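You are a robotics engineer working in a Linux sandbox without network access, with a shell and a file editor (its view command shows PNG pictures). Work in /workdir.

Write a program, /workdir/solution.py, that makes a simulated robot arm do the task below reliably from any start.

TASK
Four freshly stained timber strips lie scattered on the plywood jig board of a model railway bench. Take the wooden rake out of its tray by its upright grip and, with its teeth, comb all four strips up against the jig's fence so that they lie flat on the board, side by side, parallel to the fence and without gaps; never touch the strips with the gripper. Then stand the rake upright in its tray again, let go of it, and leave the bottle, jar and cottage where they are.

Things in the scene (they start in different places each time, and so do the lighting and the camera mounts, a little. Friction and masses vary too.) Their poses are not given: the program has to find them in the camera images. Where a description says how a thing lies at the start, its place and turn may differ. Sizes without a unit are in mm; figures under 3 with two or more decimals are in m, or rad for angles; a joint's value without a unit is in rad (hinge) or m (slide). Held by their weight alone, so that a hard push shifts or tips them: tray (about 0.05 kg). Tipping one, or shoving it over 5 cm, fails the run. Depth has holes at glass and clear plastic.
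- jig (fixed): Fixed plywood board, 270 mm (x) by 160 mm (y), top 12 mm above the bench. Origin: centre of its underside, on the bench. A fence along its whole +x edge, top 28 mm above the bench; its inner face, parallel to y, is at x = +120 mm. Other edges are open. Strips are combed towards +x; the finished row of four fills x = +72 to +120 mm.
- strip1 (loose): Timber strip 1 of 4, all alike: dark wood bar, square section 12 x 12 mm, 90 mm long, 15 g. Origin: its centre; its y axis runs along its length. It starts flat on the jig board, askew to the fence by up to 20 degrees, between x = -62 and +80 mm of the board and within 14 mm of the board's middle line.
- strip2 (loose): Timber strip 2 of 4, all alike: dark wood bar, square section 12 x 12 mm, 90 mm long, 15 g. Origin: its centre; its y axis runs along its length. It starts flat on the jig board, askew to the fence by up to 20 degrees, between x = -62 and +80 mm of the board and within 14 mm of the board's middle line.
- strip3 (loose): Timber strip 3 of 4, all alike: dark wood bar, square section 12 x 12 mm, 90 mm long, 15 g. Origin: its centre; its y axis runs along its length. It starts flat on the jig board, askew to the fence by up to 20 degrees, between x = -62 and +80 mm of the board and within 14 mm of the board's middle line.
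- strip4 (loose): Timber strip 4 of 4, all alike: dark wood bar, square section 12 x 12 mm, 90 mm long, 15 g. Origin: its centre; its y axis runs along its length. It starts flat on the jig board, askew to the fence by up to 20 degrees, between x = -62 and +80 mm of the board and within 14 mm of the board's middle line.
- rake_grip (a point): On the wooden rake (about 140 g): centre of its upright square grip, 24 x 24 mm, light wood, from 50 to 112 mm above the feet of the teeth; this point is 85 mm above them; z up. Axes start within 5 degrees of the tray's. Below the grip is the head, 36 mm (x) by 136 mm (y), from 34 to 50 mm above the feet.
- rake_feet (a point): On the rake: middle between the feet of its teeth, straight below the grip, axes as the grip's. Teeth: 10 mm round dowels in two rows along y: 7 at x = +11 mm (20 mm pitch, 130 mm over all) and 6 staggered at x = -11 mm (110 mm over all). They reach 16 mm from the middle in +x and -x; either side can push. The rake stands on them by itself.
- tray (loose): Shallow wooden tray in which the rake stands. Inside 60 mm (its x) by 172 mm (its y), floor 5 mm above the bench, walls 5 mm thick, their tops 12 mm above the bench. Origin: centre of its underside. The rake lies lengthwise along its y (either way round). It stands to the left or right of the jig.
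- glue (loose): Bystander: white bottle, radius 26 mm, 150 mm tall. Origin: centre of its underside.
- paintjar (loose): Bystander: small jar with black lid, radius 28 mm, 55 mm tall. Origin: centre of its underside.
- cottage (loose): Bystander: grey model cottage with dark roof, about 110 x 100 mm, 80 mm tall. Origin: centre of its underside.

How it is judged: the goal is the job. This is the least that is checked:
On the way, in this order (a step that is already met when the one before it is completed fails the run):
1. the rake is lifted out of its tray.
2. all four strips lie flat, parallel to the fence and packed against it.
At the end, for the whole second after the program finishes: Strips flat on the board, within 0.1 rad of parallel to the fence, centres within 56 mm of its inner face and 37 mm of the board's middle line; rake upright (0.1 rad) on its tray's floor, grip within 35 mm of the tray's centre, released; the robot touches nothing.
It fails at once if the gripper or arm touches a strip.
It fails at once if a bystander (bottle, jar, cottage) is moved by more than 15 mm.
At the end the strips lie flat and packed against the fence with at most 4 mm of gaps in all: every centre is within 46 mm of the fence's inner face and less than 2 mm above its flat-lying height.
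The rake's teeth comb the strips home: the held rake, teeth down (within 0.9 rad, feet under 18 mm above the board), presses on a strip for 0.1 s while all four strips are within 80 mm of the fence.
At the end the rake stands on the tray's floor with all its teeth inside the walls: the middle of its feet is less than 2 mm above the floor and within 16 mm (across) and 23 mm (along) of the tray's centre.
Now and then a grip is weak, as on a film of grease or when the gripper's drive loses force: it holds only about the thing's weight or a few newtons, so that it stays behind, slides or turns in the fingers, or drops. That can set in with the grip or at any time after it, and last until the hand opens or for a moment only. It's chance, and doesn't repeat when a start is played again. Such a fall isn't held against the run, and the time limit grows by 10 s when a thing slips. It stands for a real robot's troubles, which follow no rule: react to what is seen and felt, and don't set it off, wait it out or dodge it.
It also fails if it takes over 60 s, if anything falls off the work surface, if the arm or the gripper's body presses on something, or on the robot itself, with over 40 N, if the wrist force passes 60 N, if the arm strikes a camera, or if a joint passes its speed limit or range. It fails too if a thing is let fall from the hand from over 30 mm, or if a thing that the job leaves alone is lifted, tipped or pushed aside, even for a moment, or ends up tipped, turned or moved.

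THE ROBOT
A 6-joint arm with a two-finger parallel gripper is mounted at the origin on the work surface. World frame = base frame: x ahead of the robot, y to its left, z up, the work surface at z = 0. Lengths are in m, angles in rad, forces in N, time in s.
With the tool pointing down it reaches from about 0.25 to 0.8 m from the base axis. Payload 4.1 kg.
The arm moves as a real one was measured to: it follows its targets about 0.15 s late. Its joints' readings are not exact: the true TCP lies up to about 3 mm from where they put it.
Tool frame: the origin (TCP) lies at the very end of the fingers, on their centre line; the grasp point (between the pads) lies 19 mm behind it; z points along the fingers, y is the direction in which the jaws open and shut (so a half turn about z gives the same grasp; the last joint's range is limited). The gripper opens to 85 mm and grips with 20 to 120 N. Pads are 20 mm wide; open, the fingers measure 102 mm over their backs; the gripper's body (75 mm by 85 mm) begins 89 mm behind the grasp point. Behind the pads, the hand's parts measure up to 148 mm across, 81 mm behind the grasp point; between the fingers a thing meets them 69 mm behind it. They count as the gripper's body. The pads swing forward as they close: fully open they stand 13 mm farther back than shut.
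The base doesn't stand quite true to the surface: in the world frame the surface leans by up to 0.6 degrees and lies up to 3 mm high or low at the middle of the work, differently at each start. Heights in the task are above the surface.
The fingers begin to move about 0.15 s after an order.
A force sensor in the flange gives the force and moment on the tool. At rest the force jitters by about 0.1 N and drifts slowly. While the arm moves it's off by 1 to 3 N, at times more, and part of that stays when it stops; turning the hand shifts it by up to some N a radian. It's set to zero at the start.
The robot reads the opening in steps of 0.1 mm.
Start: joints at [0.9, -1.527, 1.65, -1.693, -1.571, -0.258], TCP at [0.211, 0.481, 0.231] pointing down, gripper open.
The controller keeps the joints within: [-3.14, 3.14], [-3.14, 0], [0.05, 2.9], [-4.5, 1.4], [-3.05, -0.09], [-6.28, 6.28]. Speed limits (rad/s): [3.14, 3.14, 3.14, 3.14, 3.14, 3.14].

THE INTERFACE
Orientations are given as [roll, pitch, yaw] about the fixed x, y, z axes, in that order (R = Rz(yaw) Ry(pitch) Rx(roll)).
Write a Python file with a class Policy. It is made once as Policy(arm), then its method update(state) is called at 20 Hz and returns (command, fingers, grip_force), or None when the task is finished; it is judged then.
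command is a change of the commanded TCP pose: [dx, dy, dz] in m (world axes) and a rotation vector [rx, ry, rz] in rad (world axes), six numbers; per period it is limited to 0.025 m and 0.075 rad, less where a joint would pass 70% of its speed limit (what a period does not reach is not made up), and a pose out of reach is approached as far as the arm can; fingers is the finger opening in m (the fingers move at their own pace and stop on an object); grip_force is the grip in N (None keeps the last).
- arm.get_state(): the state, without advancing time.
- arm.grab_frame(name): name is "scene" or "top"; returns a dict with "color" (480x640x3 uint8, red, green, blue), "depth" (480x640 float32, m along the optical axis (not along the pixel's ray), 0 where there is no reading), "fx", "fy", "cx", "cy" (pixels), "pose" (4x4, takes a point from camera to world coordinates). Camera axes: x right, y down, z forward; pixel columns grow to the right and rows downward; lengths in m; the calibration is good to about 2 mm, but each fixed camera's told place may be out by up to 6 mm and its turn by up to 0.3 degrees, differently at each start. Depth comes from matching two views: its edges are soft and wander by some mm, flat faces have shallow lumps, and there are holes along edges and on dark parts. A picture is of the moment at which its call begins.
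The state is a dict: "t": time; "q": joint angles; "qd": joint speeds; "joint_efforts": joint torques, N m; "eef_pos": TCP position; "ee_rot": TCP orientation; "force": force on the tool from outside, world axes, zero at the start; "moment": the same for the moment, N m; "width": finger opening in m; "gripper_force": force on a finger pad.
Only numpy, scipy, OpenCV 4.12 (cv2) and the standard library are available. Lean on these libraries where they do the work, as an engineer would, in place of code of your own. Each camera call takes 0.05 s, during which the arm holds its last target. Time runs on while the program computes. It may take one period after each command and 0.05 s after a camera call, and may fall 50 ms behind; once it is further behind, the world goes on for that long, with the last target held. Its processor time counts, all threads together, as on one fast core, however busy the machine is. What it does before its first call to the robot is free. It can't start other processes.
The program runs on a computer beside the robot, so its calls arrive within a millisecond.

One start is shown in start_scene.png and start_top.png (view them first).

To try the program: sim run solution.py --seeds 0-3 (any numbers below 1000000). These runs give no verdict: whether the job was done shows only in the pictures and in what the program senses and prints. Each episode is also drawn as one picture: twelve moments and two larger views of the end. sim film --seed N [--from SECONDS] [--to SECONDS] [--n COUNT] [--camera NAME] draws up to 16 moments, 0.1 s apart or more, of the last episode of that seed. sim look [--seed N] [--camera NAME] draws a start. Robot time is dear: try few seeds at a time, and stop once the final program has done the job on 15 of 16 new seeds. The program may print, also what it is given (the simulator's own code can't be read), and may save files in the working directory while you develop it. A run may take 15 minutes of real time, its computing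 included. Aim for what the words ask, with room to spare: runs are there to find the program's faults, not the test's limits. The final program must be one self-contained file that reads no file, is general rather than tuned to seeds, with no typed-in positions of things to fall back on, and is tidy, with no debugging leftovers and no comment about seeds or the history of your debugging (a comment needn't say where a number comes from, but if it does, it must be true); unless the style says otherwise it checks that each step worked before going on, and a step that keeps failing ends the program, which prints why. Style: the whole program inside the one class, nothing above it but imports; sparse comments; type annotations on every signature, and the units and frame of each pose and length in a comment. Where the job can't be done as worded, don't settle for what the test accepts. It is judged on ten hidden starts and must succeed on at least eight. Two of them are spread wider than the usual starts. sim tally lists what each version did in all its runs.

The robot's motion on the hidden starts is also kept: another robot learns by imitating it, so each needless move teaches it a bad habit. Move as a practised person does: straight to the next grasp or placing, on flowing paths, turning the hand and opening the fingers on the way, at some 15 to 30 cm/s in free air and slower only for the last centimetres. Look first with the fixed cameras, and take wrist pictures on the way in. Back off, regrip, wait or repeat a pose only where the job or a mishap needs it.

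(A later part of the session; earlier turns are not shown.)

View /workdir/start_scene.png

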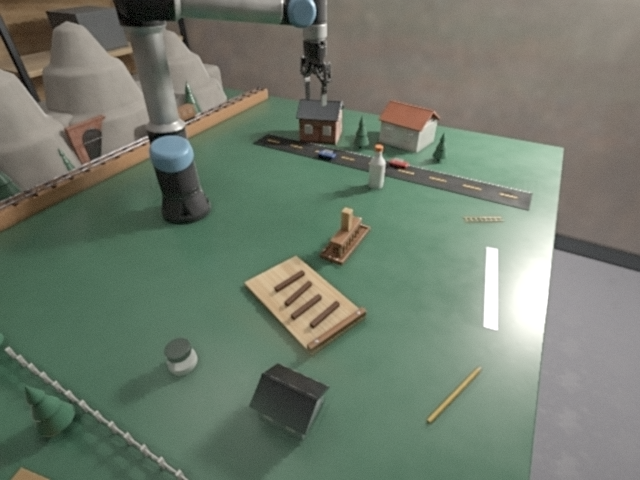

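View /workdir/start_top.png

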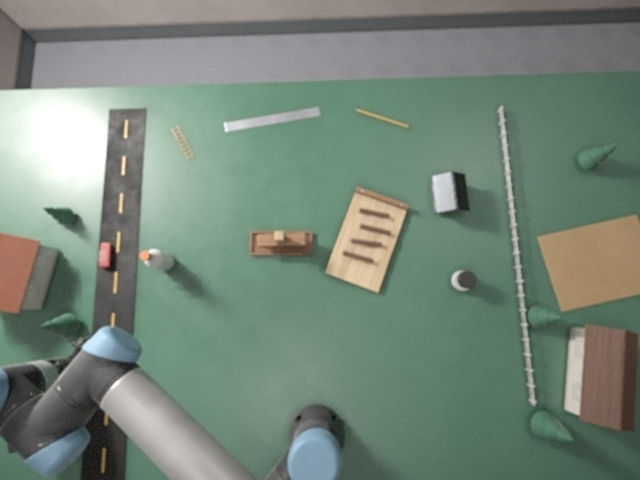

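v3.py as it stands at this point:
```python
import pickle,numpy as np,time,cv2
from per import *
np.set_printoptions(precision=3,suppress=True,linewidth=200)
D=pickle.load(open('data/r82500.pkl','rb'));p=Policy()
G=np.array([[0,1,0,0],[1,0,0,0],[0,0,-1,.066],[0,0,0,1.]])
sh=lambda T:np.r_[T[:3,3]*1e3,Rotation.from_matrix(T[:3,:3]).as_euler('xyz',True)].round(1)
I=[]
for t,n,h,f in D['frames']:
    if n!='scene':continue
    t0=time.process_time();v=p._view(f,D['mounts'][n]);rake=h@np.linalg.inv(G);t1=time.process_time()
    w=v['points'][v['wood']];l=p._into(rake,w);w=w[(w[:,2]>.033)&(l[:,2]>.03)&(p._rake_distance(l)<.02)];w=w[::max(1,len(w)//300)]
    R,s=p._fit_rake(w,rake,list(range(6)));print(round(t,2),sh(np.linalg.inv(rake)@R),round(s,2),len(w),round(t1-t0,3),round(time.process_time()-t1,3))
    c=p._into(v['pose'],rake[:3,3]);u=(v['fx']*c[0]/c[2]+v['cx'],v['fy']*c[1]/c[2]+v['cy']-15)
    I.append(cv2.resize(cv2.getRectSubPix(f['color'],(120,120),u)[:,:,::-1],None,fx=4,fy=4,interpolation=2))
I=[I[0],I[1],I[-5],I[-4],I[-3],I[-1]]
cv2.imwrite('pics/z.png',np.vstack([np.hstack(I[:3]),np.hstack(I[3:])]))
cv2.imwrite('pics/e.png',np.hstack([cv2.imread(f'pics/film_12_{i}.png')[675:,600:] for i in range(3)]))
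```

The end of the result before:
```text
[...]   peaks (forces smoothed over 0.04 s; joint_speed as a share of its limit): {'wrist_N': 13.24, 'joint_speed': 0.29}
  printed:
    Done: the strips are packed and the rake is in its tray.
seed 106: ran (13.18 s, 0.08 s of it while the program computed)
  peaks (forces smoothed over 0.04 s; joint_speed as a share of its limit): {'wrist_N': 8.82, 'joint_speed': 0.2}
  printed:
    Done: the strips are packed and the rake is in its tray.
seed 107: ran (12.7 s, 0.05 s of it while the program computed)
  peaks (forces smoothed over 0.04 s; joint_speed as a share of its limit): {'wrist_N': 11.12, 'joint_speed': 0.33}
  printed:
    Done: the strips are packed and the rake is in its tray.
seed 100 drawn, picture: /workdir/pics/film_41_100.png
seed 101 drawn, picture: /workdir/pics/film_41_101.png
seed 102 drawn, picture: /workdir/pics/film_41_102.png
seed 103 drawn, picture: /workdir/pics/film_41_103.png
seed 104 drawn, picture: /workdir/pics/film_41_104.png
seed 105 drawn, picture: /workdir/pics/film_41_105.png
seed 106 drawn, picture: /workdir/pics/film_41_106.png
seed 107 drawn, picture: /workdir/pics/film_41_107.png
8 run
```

```bash
cd /workdir; cat > ends.py <<'E'
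import cv2,glob,sys,numpy as np,os
I=[]
for s in range(int(sys.argv[1]),int(sys.argv[1])+8):
    im=cv2.imread(max(glob.glob(f'pics/film_*_{s}.png'),key=os.path.getmtime))[675:,600:][135:375,180:420]
    im=cv2.resize(im,(500,500),interpolation=cv2.INTER_CUBIC);cv2.putText(im,str(s),(5,20),0,.7,(0,255,255),2);I.append(im)
cv2.imwrite('pics/e.png',np.vstack([np.hstack(I[:4]),np.hstack(I[4:])]))
E
python3 ends.py 100
```

View /workdir/pics/e.png

```bash
cd /workdir; sed -n 1,300p solution.py
```

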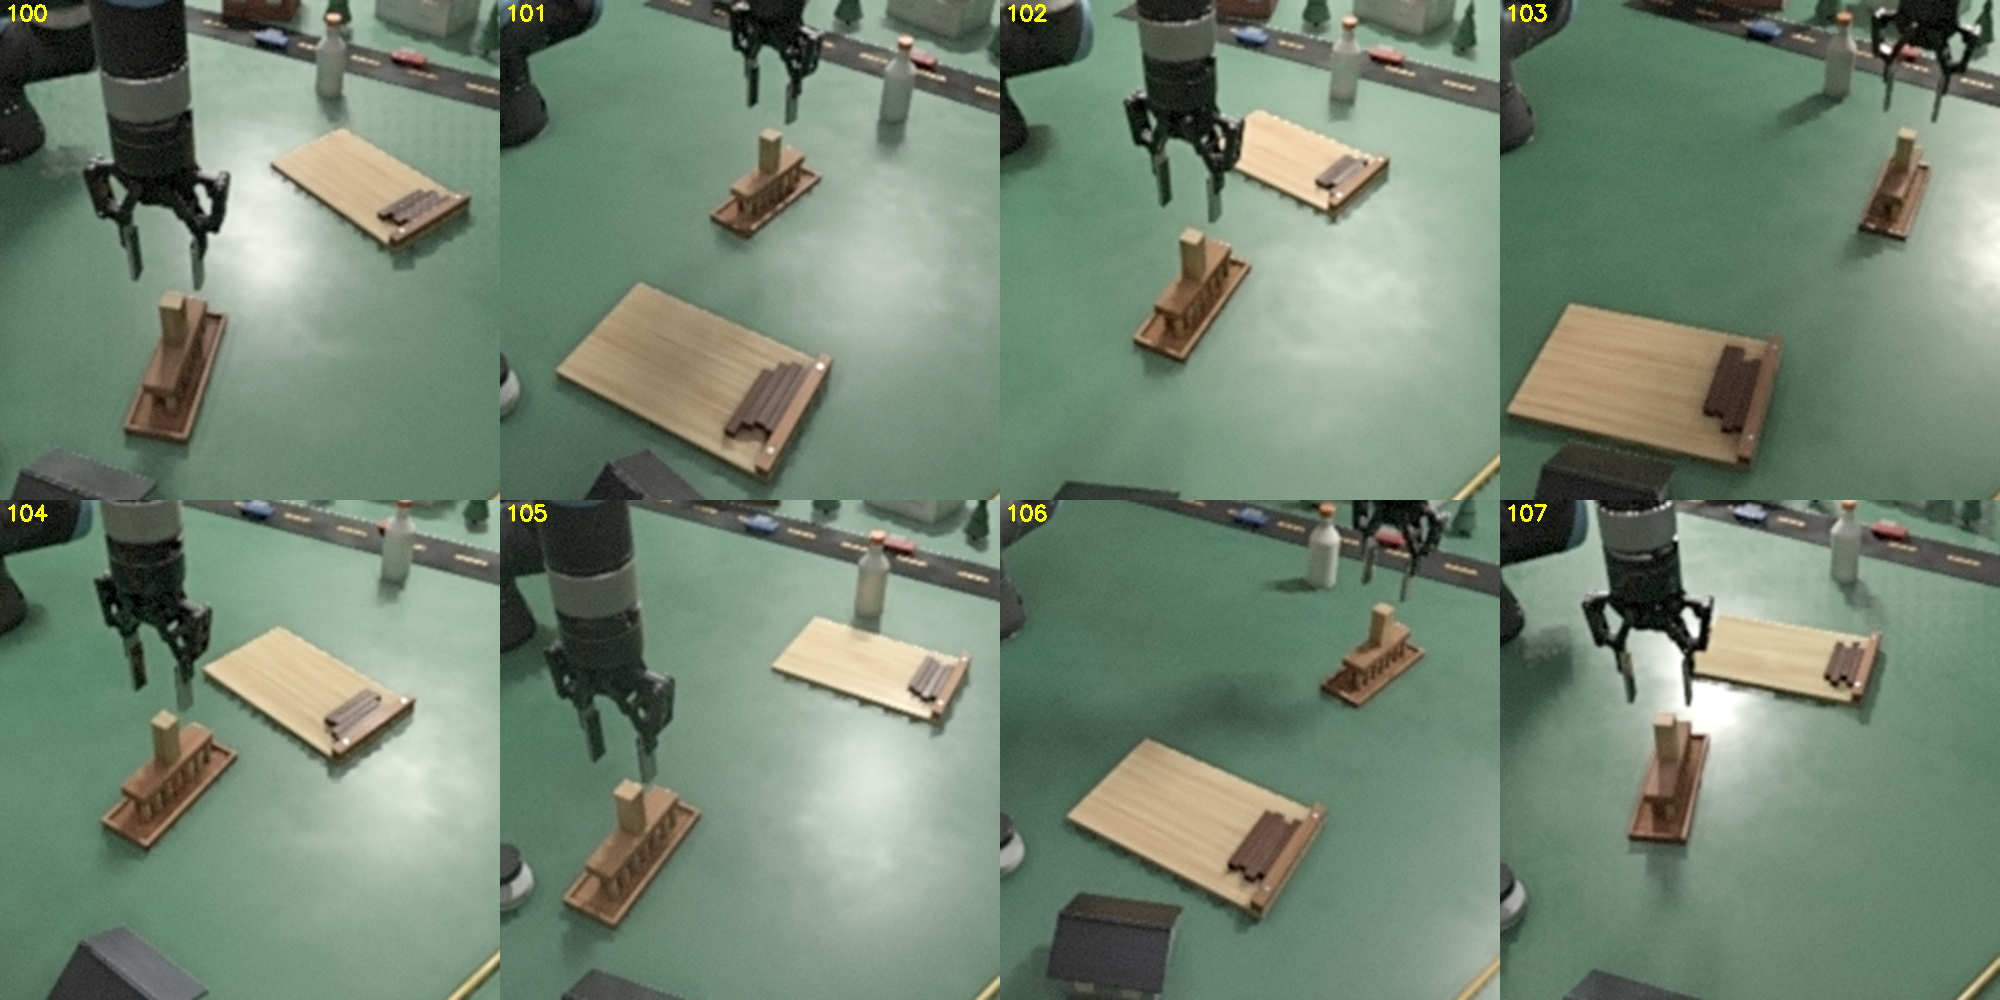

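```text
from collections.abc import Callable, Generator, Iterator, Sequence
from typing import Any

import cv2
import numpy as np
from numpy.typing import ArrayLike
from scipy.optimize import least_squares
from scipy.spatial import cKDTree
from scipy.spatial.transform import Rotation


class Policy:
    """Takes the rake, combs the strips against the fence and stands the rake in its tray again."""

    # Units: m, rad, s, N, N m. Poses are 4x4 matrices. Poses, points and heights are in the bench
    # frame (the world frame levelled to the measured bench top) unless a comment says otherwise.
    # The rake frame has its origin between the feet of the teeth, y along the head and z up.

    PERIOD = 0.05  # s
    ACCELERATION = 0.6  # m/s^2
    GRIP_FORCE = 20.0  # N; light, so that the rake gives in the fingers if it meets something
    OPEN, CAGE = 0.06, 0.042  # finger openings, m; CAGE frees the grip but keeps it from toppling
    BOARD_TOP, STRIP_TOP, FENCE_TOP = 0.012, 0.024, 0.028  # m above the bench
    TRAY_FLOOR, TRAY_RIM = 0.005, 0.012  # m above the bench
    LIFT_HEIGHT, CARRY_HEIGHT, COMB_HEIGHT = 0.06, 0.039, 0.0155  # the feet above the bench, m
    JIG_HALF, TRAY_HALF = (0.135, 0.08), (0.035, 0.091)  # m along their own x and y
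    FENCE_X, ROW_X, HOME_X = 0.12, 0.072, 0.056  # m, jig frame: fence, back of the row, rake behind it
    # Centres and half sizes of the grip, head and teeth: m, rake frame. They overlap, leaving no inner faces.
    RAKE_BOXES = np.array([[[0, 0, 0.066], [0.012, 0.012, 0.046]],
                           [[0, 0, 0.042], [0.018, 0.068, 0.008]],
                           [[0, 0, 0.025], [0.016, 0.064, 0.025]]])
    # TCP pose, m, rake frame. The jaws shut along x, so that the pads' faces carry the push.
    TOP_GRASP = np.array([[0, 1, 0, 0], [1, 0, 0, 0], [0, 0, -1, 0.06], [0, 0, 0, 1]])

    Steps = Generator[np.ndarray, None, Any]  # yields one TCP step (m, rad, world axes) per period

    class Mishap(Exception):
        """The rake has to be taken hold of again."""

    class Failure(Exception):
        """The job cannot go on."""

    def __init__(self, arm: Any) -> None:
        self.arm = arm
        self.state: dict = {}
        self.bench = np.eye(4)  # world frame
        self.mounts: dict[str, np.ndarray] = {}  # camera poses
        self.jig = self.tray = self.rake = np.eye(4)
        self.strips = self.obstacles = np.empty((0, 3))  # surface points
        self.goal = np.eye(4)  # TCP pose once all running strokes have ended
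        self.strokes: list[dict] = []
        self.grasp = self.TOP_GRASP
        self.sags: list[float] = []  # how far the lowest foot was seen to hang below its place, m
        self.slips = self._possible_slips()
        self.wary = False  # a mishap may have left something where the rake is next put down
        self.opening = self.OPEN
        self.job = self._job()

    def update(self, state: dict) -> tuple[np.ndarray, float, float] | None:
        self.state = state
        try:
            step = next(self.job, None)
        except self.Failure as reason:
            print(f"Giving up: {reason}.")
            return None
        return None if step is None else (step, self.opening, self.GRIP_FORCE)

    # ---- The job ----

    def _job(self) -> Steps:
        self._survey()
        self.goal = self._hand()
        packed, around_grip, passes_left = False, False, 3
        for _ in range(6):
            try:
                yield from self._take_rake(around_grip)
                while not packed and passes_left and self.grasp is self.TOP_GRASP:
                    packed = yield from self._comb()
                    passes_left -= 1
                yield from self._stow_rake()
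                around_grip = False
            except self.Mishap as mishap:
                print(f"{self.state['t']:.1f} s: {mishap}.")
                around_grip = yield from self._recover()
                packed = packed and not self._row_may_be_disturbed()
                continue
            if packed:
                print("Done: the strips are packed and the rake is in its tray.")
                return
            if not passes_left:
                raise self.Failure("the strips would not pack against the fence")
        raise self.Failure("too many mishaps with the rake")

    def _take_rake(self, around_grip: bool) -> Steps:
        if self.rake[2, 2] > 0.7:
            self.grasp = self.TOP_GRASP
            self.rake = self._nearer_way_round(self.rake)
        else:
            self.grasp = self._slanted_grasp()
        hand = self.rake @ self.grasp
        if not around_grip:
            self.opening = self.OPEN
            yield from self._move(hand @ self._pose([0, 0, -0.125]), 0.28, lead=0.5)
        yield from self._move(hand, 0.2, lead=0.1, watch=self._watch_load)
        self.opening = 0.0
        yield from self._wait(0.25)
        for _ in range(15):
            width = self.state["width"]
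            yield from self._tick()
            if abs(width - self.state["width"]) < 0.0005:
                break
        self.sags = []
        self._watch_grip()

    def _comb(self) -> Steps:
        # x and y are in m in the jig frame.
        strips = self._into(self.jig, self.strips)
        rear = strips[:, 0].min()
        lane = np.clip((strips[:, 1].min() + strips[:, 1].max()) / 2, -0.03, 0.03)
        x, y, z = self._into(self.jig, self.rake[:3, 3])
        if -0.15 < x < rear and abs(y - lane) < 0.02 and z < self.COMB_HEIGHT + 0.005:
            yield from self._move(self.jig @ self._pose([x, lane, self.COMB_HEIGHT]) @ self.grasp, 0.1, lead=0.05)
        else:
            if self.wary and self._rake_near_jig():
                rear = min(rear, max(x - 0.035, -0.11))  # the rake may be hiding a strip
            x = rear - 0.031
            yield from self._carry(self.jig @ self._pose([x, lane, self.COMB_HEIGHT]), self.LIFT_HEIGHT)

        forward = self.jig[:3, 0]
        sweep = max(self.HOME_X - 0.009 - x, 0.0)
        blocked = yield from self._shift(forward * sweep, 0.15, lead=0.15, watch=self._watch_push)
        if not blocked:
            blocked = yield from self._shift(forward * 0.028, 0.018, watch=self._watch_push)
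        yield from self._wait(0.15)
        self._watch_grip()
        view = self._look("scene")
        self._check_seat(view)
        self._find_strips([view])
        packed = blocked and self._rake_is_home(view) and self._strips_in_row()
        if not packed:
            print(f"{self.state['t']:.1f} s: the strips are not packed yet.")
        yield from self._shift(-forward * 0.01, 0.1, lead=0.1)
        self.rake = self.goal @ np.linalg.inv(self.grasp)
        return packed

    def _rake_is_home(self, view: dict) -> bool:
        """Whether the rake is seen to have stopped four strips' width from the fence."""
        x, y, z = self._into(self.jig, view["wood"]).T  # m, jig frame
        x = x - (self.FENCE_X + self.JIG_HALF[0]) / 2
        fence = (abs(x) < 0.015) & (abs(y) < self.JIG_HALF[1]) & (z > self.STRIP_TOP + 0.001)
        view_error = np.median(x[fence]) if fence.sum() > 20 else 0.0
        return bool(abs(self._into(self.jig, self.rake[:3, 3])[0] - view_error - self.HOME_X) < 0.009)

    def _strips_in_row(self) -> bool:
        x, _, z = self._into(self.jig, self.strips).T  # m, jig frame
        return bool(np.mean((x > self.ROW_X - 0.01) & (z < self.STRIP_TOP + 0.007)) > 0.92)

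    def _row_may_be_disturbed(self) -> bool:
        level_with_row = self._into(self.jig, self.rake[:3, 3])[0] > self.HOME_X
        return self._rake_near_jig() and (level_with_row or not self._strips_in_row())

    def _rake_near_jig(self) -> bool:
        return bool((abs(self._into(self.jig, self.rake[:3, 3])[:2]) < np.add(self.JIG_HALF, 0.08)).all())

    def _stow_rake(self) -> Steps:
        place = self._nearer_way_round(self.tray @ self._pose([0, 0, self.TRAY_FLOOR + 0.001]))
        yield from self._carry(place, self.CARRY_HEIGHT)
        yield from self._wait(0.2)
        self.opening = self.OPEN
        yield from self._wait(0.25)
        yield from self._shift(-self.goal[:3, 2] * 0.08, 0.2)
        if self.state["width"] < self.CAGE:
            raise self.Failure("the fingers did not open")
        self.rake = place
        self._find_rake([self._look("scene")])
        offset = self._into(self.tray, self.rake[:3, 3]) - [0, 0, self.TRAY_FLOOR]  # m, tray frame
        if (abs(offset) > [0.015, 0.022, 0.004]).any() or self.rake[2, 2] < np.cos(0.16):
            raise self.Mishap("the rake does not stand on the tray's floor")

    def _carry(self, place: np.ndarray, lift_height: float) -> Steps:
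        """Takes the held rake in one arc to the pose `place`, watching it all the way."""
        start = self.goal @ np.linalg.inv(self.grasp)
        height = self._clear_height(start, place)
        rise = max(height, lift_height) - start[2, 3]
        above = self._pose([0, 0, height - place[2, 3]]) @ place
        yield from self._shift([0, 0, rise], 0.18, lead=0.25, watch=self._watch_rake)
        yield from self._move(above @ self.grasp, 0.22, lead=0.25, watch=self._watch_rake)
        landing = place[2, 3] + max(np.median(self.sags[-5:] or [0.0]) - 0.002, 0.0)
        by_feel = 0.014 if self.wary else 0.0
        yield from self._shift([0, 0, landing + by_feel - height], 0.12, lead=0.12, watch=self._watch_rake)
        if self.wary:
            if (yield from self._move_until_contact(self._pose([0, 0, -by_feel]) @ self.goal, 0.018)):
                if self._held_rake()[2, 3] > landing + 0.005:
                    raise self.Mishap("the rake came down on something")
                yield from self._move(self._pose([0, 0, 0.0015]) @ self._hand(), 0.1)
            self.wary = False

    def _recover(self) -> Steps:
        """Lets go of the rake and finds it again. Returns whether its grip is still between the fingers."""
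        self._halt()
        if np.linalg.norm(self._load()[:3]) > 10:
            yield from self._move(self._hand(), 0.2)
        yield from self._wait(0.2)
        around_grip = False
        holding = self.opening == 0 and self.state["width"] > 0.012
        if holding and self._track_rake(self._look("scene")):
            if self.rake[2, 2] > 0.7:
                yield from self._set_down()
            self.opening = self.CAGE
            yield from self._wait(0.5)
            around_grip = self.grasp is self.TOP_GRASP and self._track_rake(self._look("scene"))
        if not around_grip:
            self.opening = self.OPEN
            yield from self._wait(0.25)
            yield from self._shift([0, 0, max(0.18 - self.goal[2, 3], 0.0)], 0.25)
        views = [self._look(name) for name in self.mounts]
        self.tray = self._fit_outline(views, self.tray, self.TRAY_HALF, 0.04)
        if not around_grip:
            self._find_rake(views)
        if self._rake_near_jig():
            self._find_strips(views)
        ground = self._ground_height(self.rake)
        if self.rake[2, 2] > np.cos(0.08) and abs(self.rake[2, 3] - ground) < 0.003:
            self.rake = self._pose([*self.rake[:2, 3], ground], self._yaw(self.rake))
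        self.wary = True
        return around_grip

    def _set_down(self) -> Steps:
        level = self._pose(self.rake[:3, 3], self._yaw(self.rake))
        level[2, 3] = min(level[2, 3], self._ground_height(level) + 0.002)
        yield from self._move_until_contact(level @ np.linalg.inv(self.rake) @ self._hand(), 0.05)

    def _nearer_way_round(self, rake: np.ndarray) -> np.ndarray:
        """Of a rake pose and its half turn, the one whose jaw axis is nearer the present one."""
        return max((rake, rake @ self._pose([0, 0, 0], np.pi)),
                   key=lambda pose: (pose @ self.grasp)[:3, 1] @ self.goal[:3, 1])

    def _slanted_grasp(self) -> np.ndarray:
        """TCP pose (m, rake frame) that clears the bench both on a fallen rake and once it is stood up."""
        up = np.sign(self.rake[2, 0])
        approach = np.array([-up, 0, -1]) / np.sqrt(2)
        jaws = np.array([0, np.copysign(1, self.rake[:3, 1] @ self.goal[:3, 1]), 0])
        grasp = self._pose([-0.004 * up, 0, 0.078])
        grasp[:3, :3] = np.c_[np.cross(jaws, approach), jaws, approach]
        tip, wrist = self._out_of(self.rake @ grasp, np.array([[0, 0, 0], [0, 0, -0.26]]))
        if np.hypot(*wrist[:2]) < 0.32:
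            raise self.Failure("the fallen rake lies too near the arm's base to be picked up")
        if np.linalg.norm(self.strips - tip, axis=1).min() < 0.05:
            raise self.Failure("the fallen rake cannot be picked up without touching a strip")
        return grasp

    def _clear_height(self, start: np.ndarray, end: np.ndarray) -> float:
        """Height of the feet (m) that clears everything between two rake poses."""
        height = self.CARRY_HEIGHT if self.grasp is self.TOP_GRASP else self.LIFT_HEIGHT
        turn = (self._yaw(end) - self._yaw(start) + np.pi) % (2 * np.pi) - np.pi
        for share in np.linspace(0, 1, 20):
            pose = self._pose((1 - share) * start[:3, 3] + share * end[:3, 3], self._yaw(start) + share * turn)
            swept = (abs(self._into(pose, self.obstacles)[:, :2]) < [0.032, 0.08]).all(1)
            if swept.sum() > 3:
                height = max(height, self.obstacles[swept, 2].max() + 0.025)
        return height

    def _ground_height(self, rake: np.ndarray) -> float:
        """Height (m) of the highest thing under the teeth of an upright rake."""
        feet = self._out_of(rake, np.mgrid[-0.013:0.013:2j, -0.06:0.06:13j, 0:1].reshape(3, -1).T)
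        on_jig, in_tray = self._into(self.jig, feet)[:, :2], abs(self._into(self.tray, feet)[:, :2])
        over_board, over_tray = (abs(on_jig) < self.JIG_HALF).all(1), (in_tray < self.TRAY_HALF).all(1)
        over_strip = cKDTree(self.strips[:, :2]).query(feet[:, :2])[0] < 0.004
        return np.select([over_board & (on_jig[:, 0] > self.FENCE_X), over_strip, over_board,
                          over_tray & (in_tray + 0.005 > self.TRAY_HALF).any(1), over_tray],
                         [self.FENCE_TOP, self.STRIP_TOP, self.BOARD_TOP, self.TRAY_RIM, self.TRAY_FLOOR]).max()

    # ---- Watches: called before each step; one that returns True ends the move ----

    def _watch_load(self) -> None:
        if np.linalg.norm(self._load()[:3]) > 28:
            raise self.Mishap("the hand met something in its way")

    def _watch_grip(self) -> None:
        if abs(self.state["width"] - 0.0235) > 0.004 or self.state["gripper_force"] < 0.3 * self.GRIP_FORCE:
            raise self.Mishap("the fingers have no firm hold of the rake")

    def _watch_rake(self) -> None:
        self._watch_grip()
        self._watch_load()
        self._check_seat(self._look("scene"))

    def _watch_push(self) -> bool:
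        self._watch_grip()
        self._watch_load()
        load = self._load()
        if load[2] > 5:  # the teeth scrape the board
            self._start_stroke(self._pose([0, 0, 0.0005]) @ self.goal, 0.05)
        # About 0.33 m below the sensor, a push on the teeth shows more cleanly as a moment than as a force.
        resistance = load[3:] @ self.jig[:3, 1] / 0.33
        return resistance > 3.5 + np.clip(load[2], 0, 10)

    def _check_seat(self, view: dict) -> None:
        if not self._track_rake(view):
            self.rake = self._held_rake()
```

```bash
cd /workdir; sim run solution.py --seeds 108-115 | grep -v drawn; python3 ends.py 108; sim tally | tail -25
```

View /workdir/pics/e.png

```text
seed 108: ran (13.18 s, 0.08 s of it while the program computed)
  peaks (forces smoothed over 0.04 s; joint_speed as a share of its limit): {'wrist_N': 11.54, 'joint_speed': 0.29}
  printed:
    Done: the strips are packed and the rake is in its tray.
seed 109: ran (11.62 s, 0.07 s of it while the program computed)
  peaks (forces smoothed over 0.04 s; joint_speed as a share of its limit): {'wrist_N': 11.12, 'joint_speed': 0.24}
  printed:
    Done: the strips are packed and the rake is in its tray.
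seed 110: ran (12.22 s, 0.07 s of it while the program computed)
  peaks (forces smoothed over 0.04 s; joint_speed as a share of its limit): {'wrist_N': 11.58, 'joint_speed': 0.26}
  printed:
    Done: the strips are packed and the rake is in its tray.
seed 111: ran (14.13 s, 0.08 s of it while the program computed)
  peaks (forces smoothed over 0.04 s; joint_speed as a share of its limit): {'wrist_N': 9.58, 'joint_speed': 0.3}
  printed:
    Done: the strips are packed and the rake is in its tray.
seed 112: ran (12.5 s)
  peaks (forces smoothed over 0.04 s; joint_speed as a share of its limit): {'wrist_N': 14.82, 'joint_speed': 0.27}
  printed:
    Done: the strips are packed and the rake is in its tray.
seed 113: ran (12.25 s)
  peaks (forces smoothed over 0.04 s; joint_speed as a share of its limit): {'wrist_N': 10.73, 'joint_speed': 0.23}
  printed:
    Done: the strips are packed and the rake is in its tray.
seed 114: ran (11.57 s, 0.07 s of it while the program computed)
  peaks (forces smoothed over 0.04 s; joint_speed as a share of its limit): {'wrist_N': 9.04, 'joint_speed': 0.27}
  printed:
    Done: the strips are packed and the rake is in its tray.
seed 115: ran (11.77 s, 0.07 s of it while the program computed)
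  peaks (forces smoothed over 0.04 s; joint_speed as a share of its limit): {'wrist_N': 11.89, 'joint_speed': 0.26}
  printed:
    Done: the strips are packed and the rake is in its tray.
8 run
versions 1-7: 22 runs
version 8, inj.py: 1 runs, on seeds 11; peak wrist force 12 N, highest fall 19 mm, largest shift of a thing to be left alone 0 mm
version 9, inj.py: 1 runs, on seeds 3; peak wrist force 60 N, highest fall 18 mm, largest shift of a thing to be left alone 0 mm
version 10, inj.py: 1 runs, on seeds 5; peak wrist force 13 N, highest fall 0 mm, largest shift of a thing to be left alone 0 mm
version 11, inj.py: 1 runs, on seeds 12; peak wrist force 10 N, highest fall 25 mm, largest shift of a thing to be left alone 0 mm
version 12, inj.py: 1 runs, on seeds 3; peak wrist force 15 N, highest fall 18 mm, largest shift of a thing to be left alone 0 mm
version 13, inj.py: 1 runs, on seeds 13; peak wrist force 14 N, highest fall 3 mm, largest shift of a thing to be left alone 0 mm
version 14, inj.py: 1 runs, on seeds 6; peak wrist force 13 N, highest fall 2 mm, largest shift of a thing to be left alone 0 mm
version 15, inj.py: 1 runs, on seeds 1; peak wrist force 4 N, highest fall 2 mm, largest shift of a thing to be left alone 0 mm
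version 16, inj.py: 1 runs, on seeds 1; peak wrist force 44 N, highest fall 2 mm, largest shift of a thing to be left alone 0 mm
version 17, inj.py: 1 runs, on seeds 14; peak wrist force 18 N, highest fall 0 mm, largest shift of a thing to be left alone 0 mm
version 18, inj.py: 1 runs, on seeds 13; peak wrist force 14 N, highest fall 0 mm, largest shift of a thing to be left alone 0 mm
version 19, solution.py as it stands: 16 runs, on seeds 100-115; peak wrist force 15 N, highest fall 0 mm, largest shift of a thing to be left alone 0 mm
```

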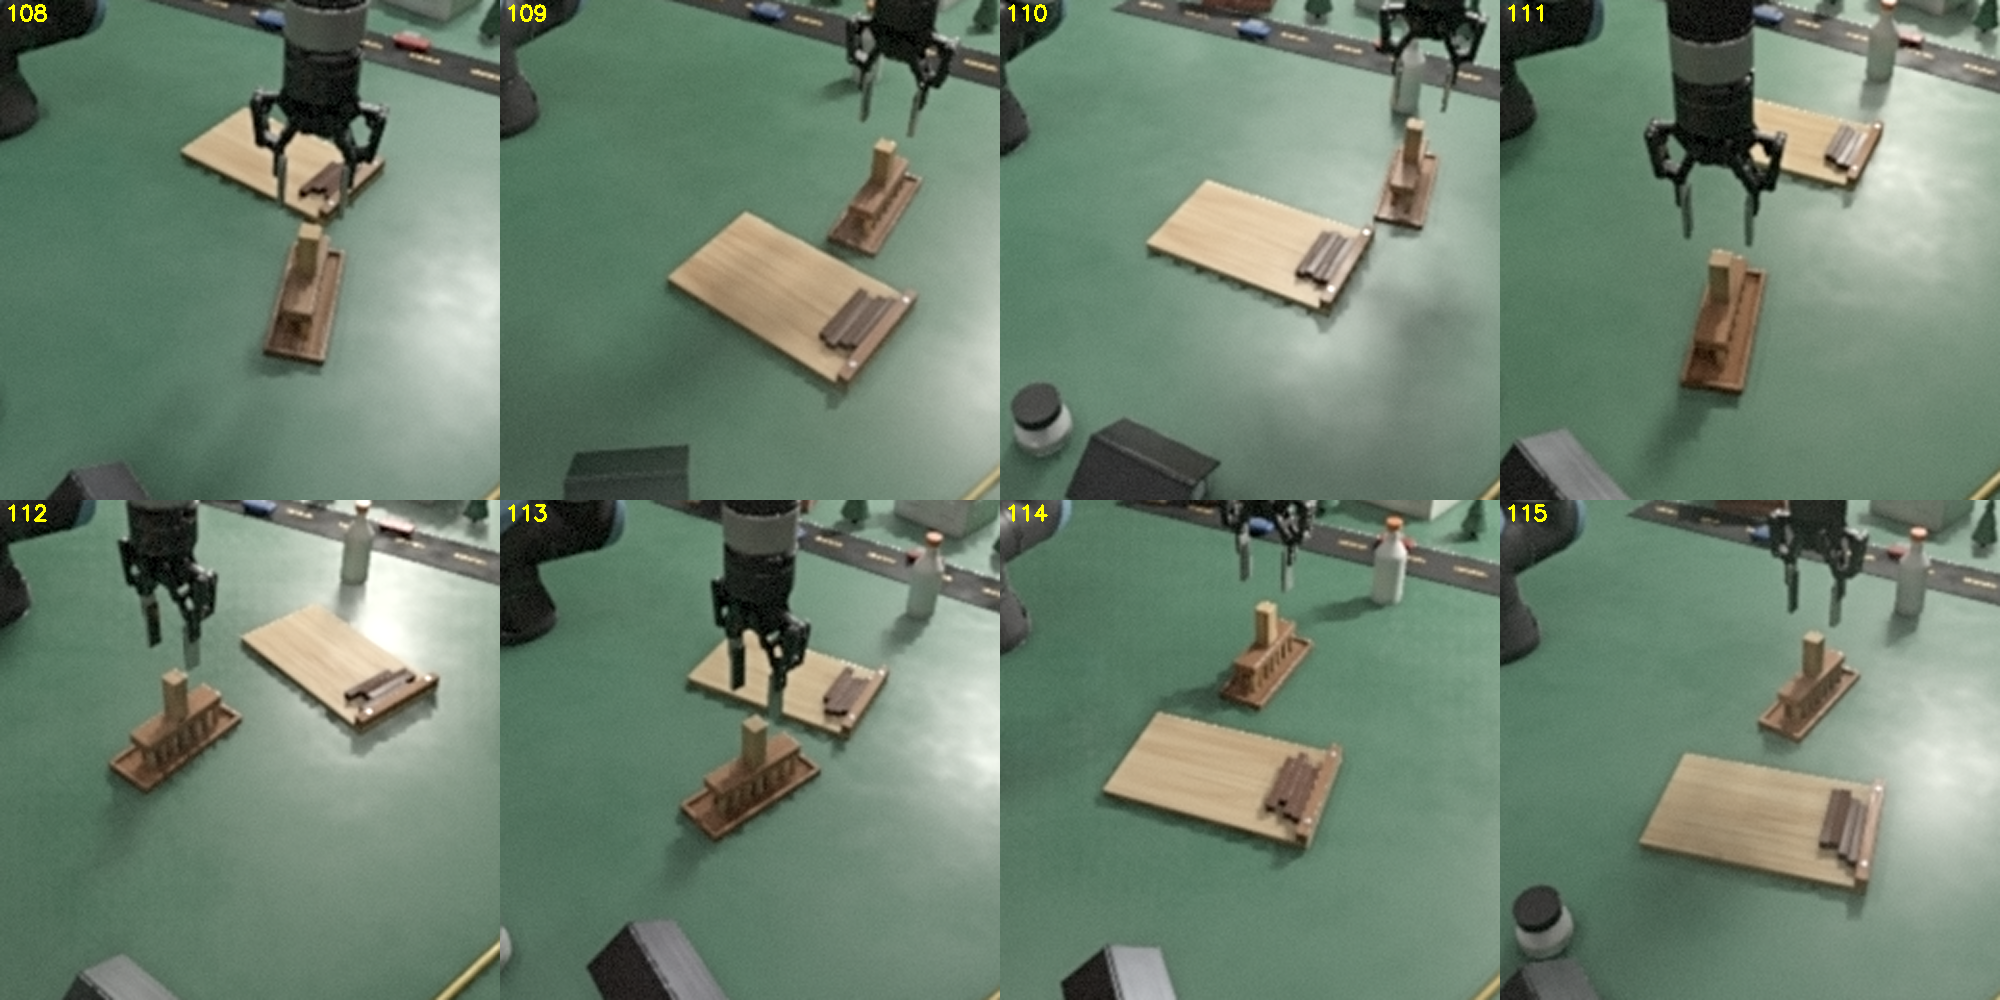

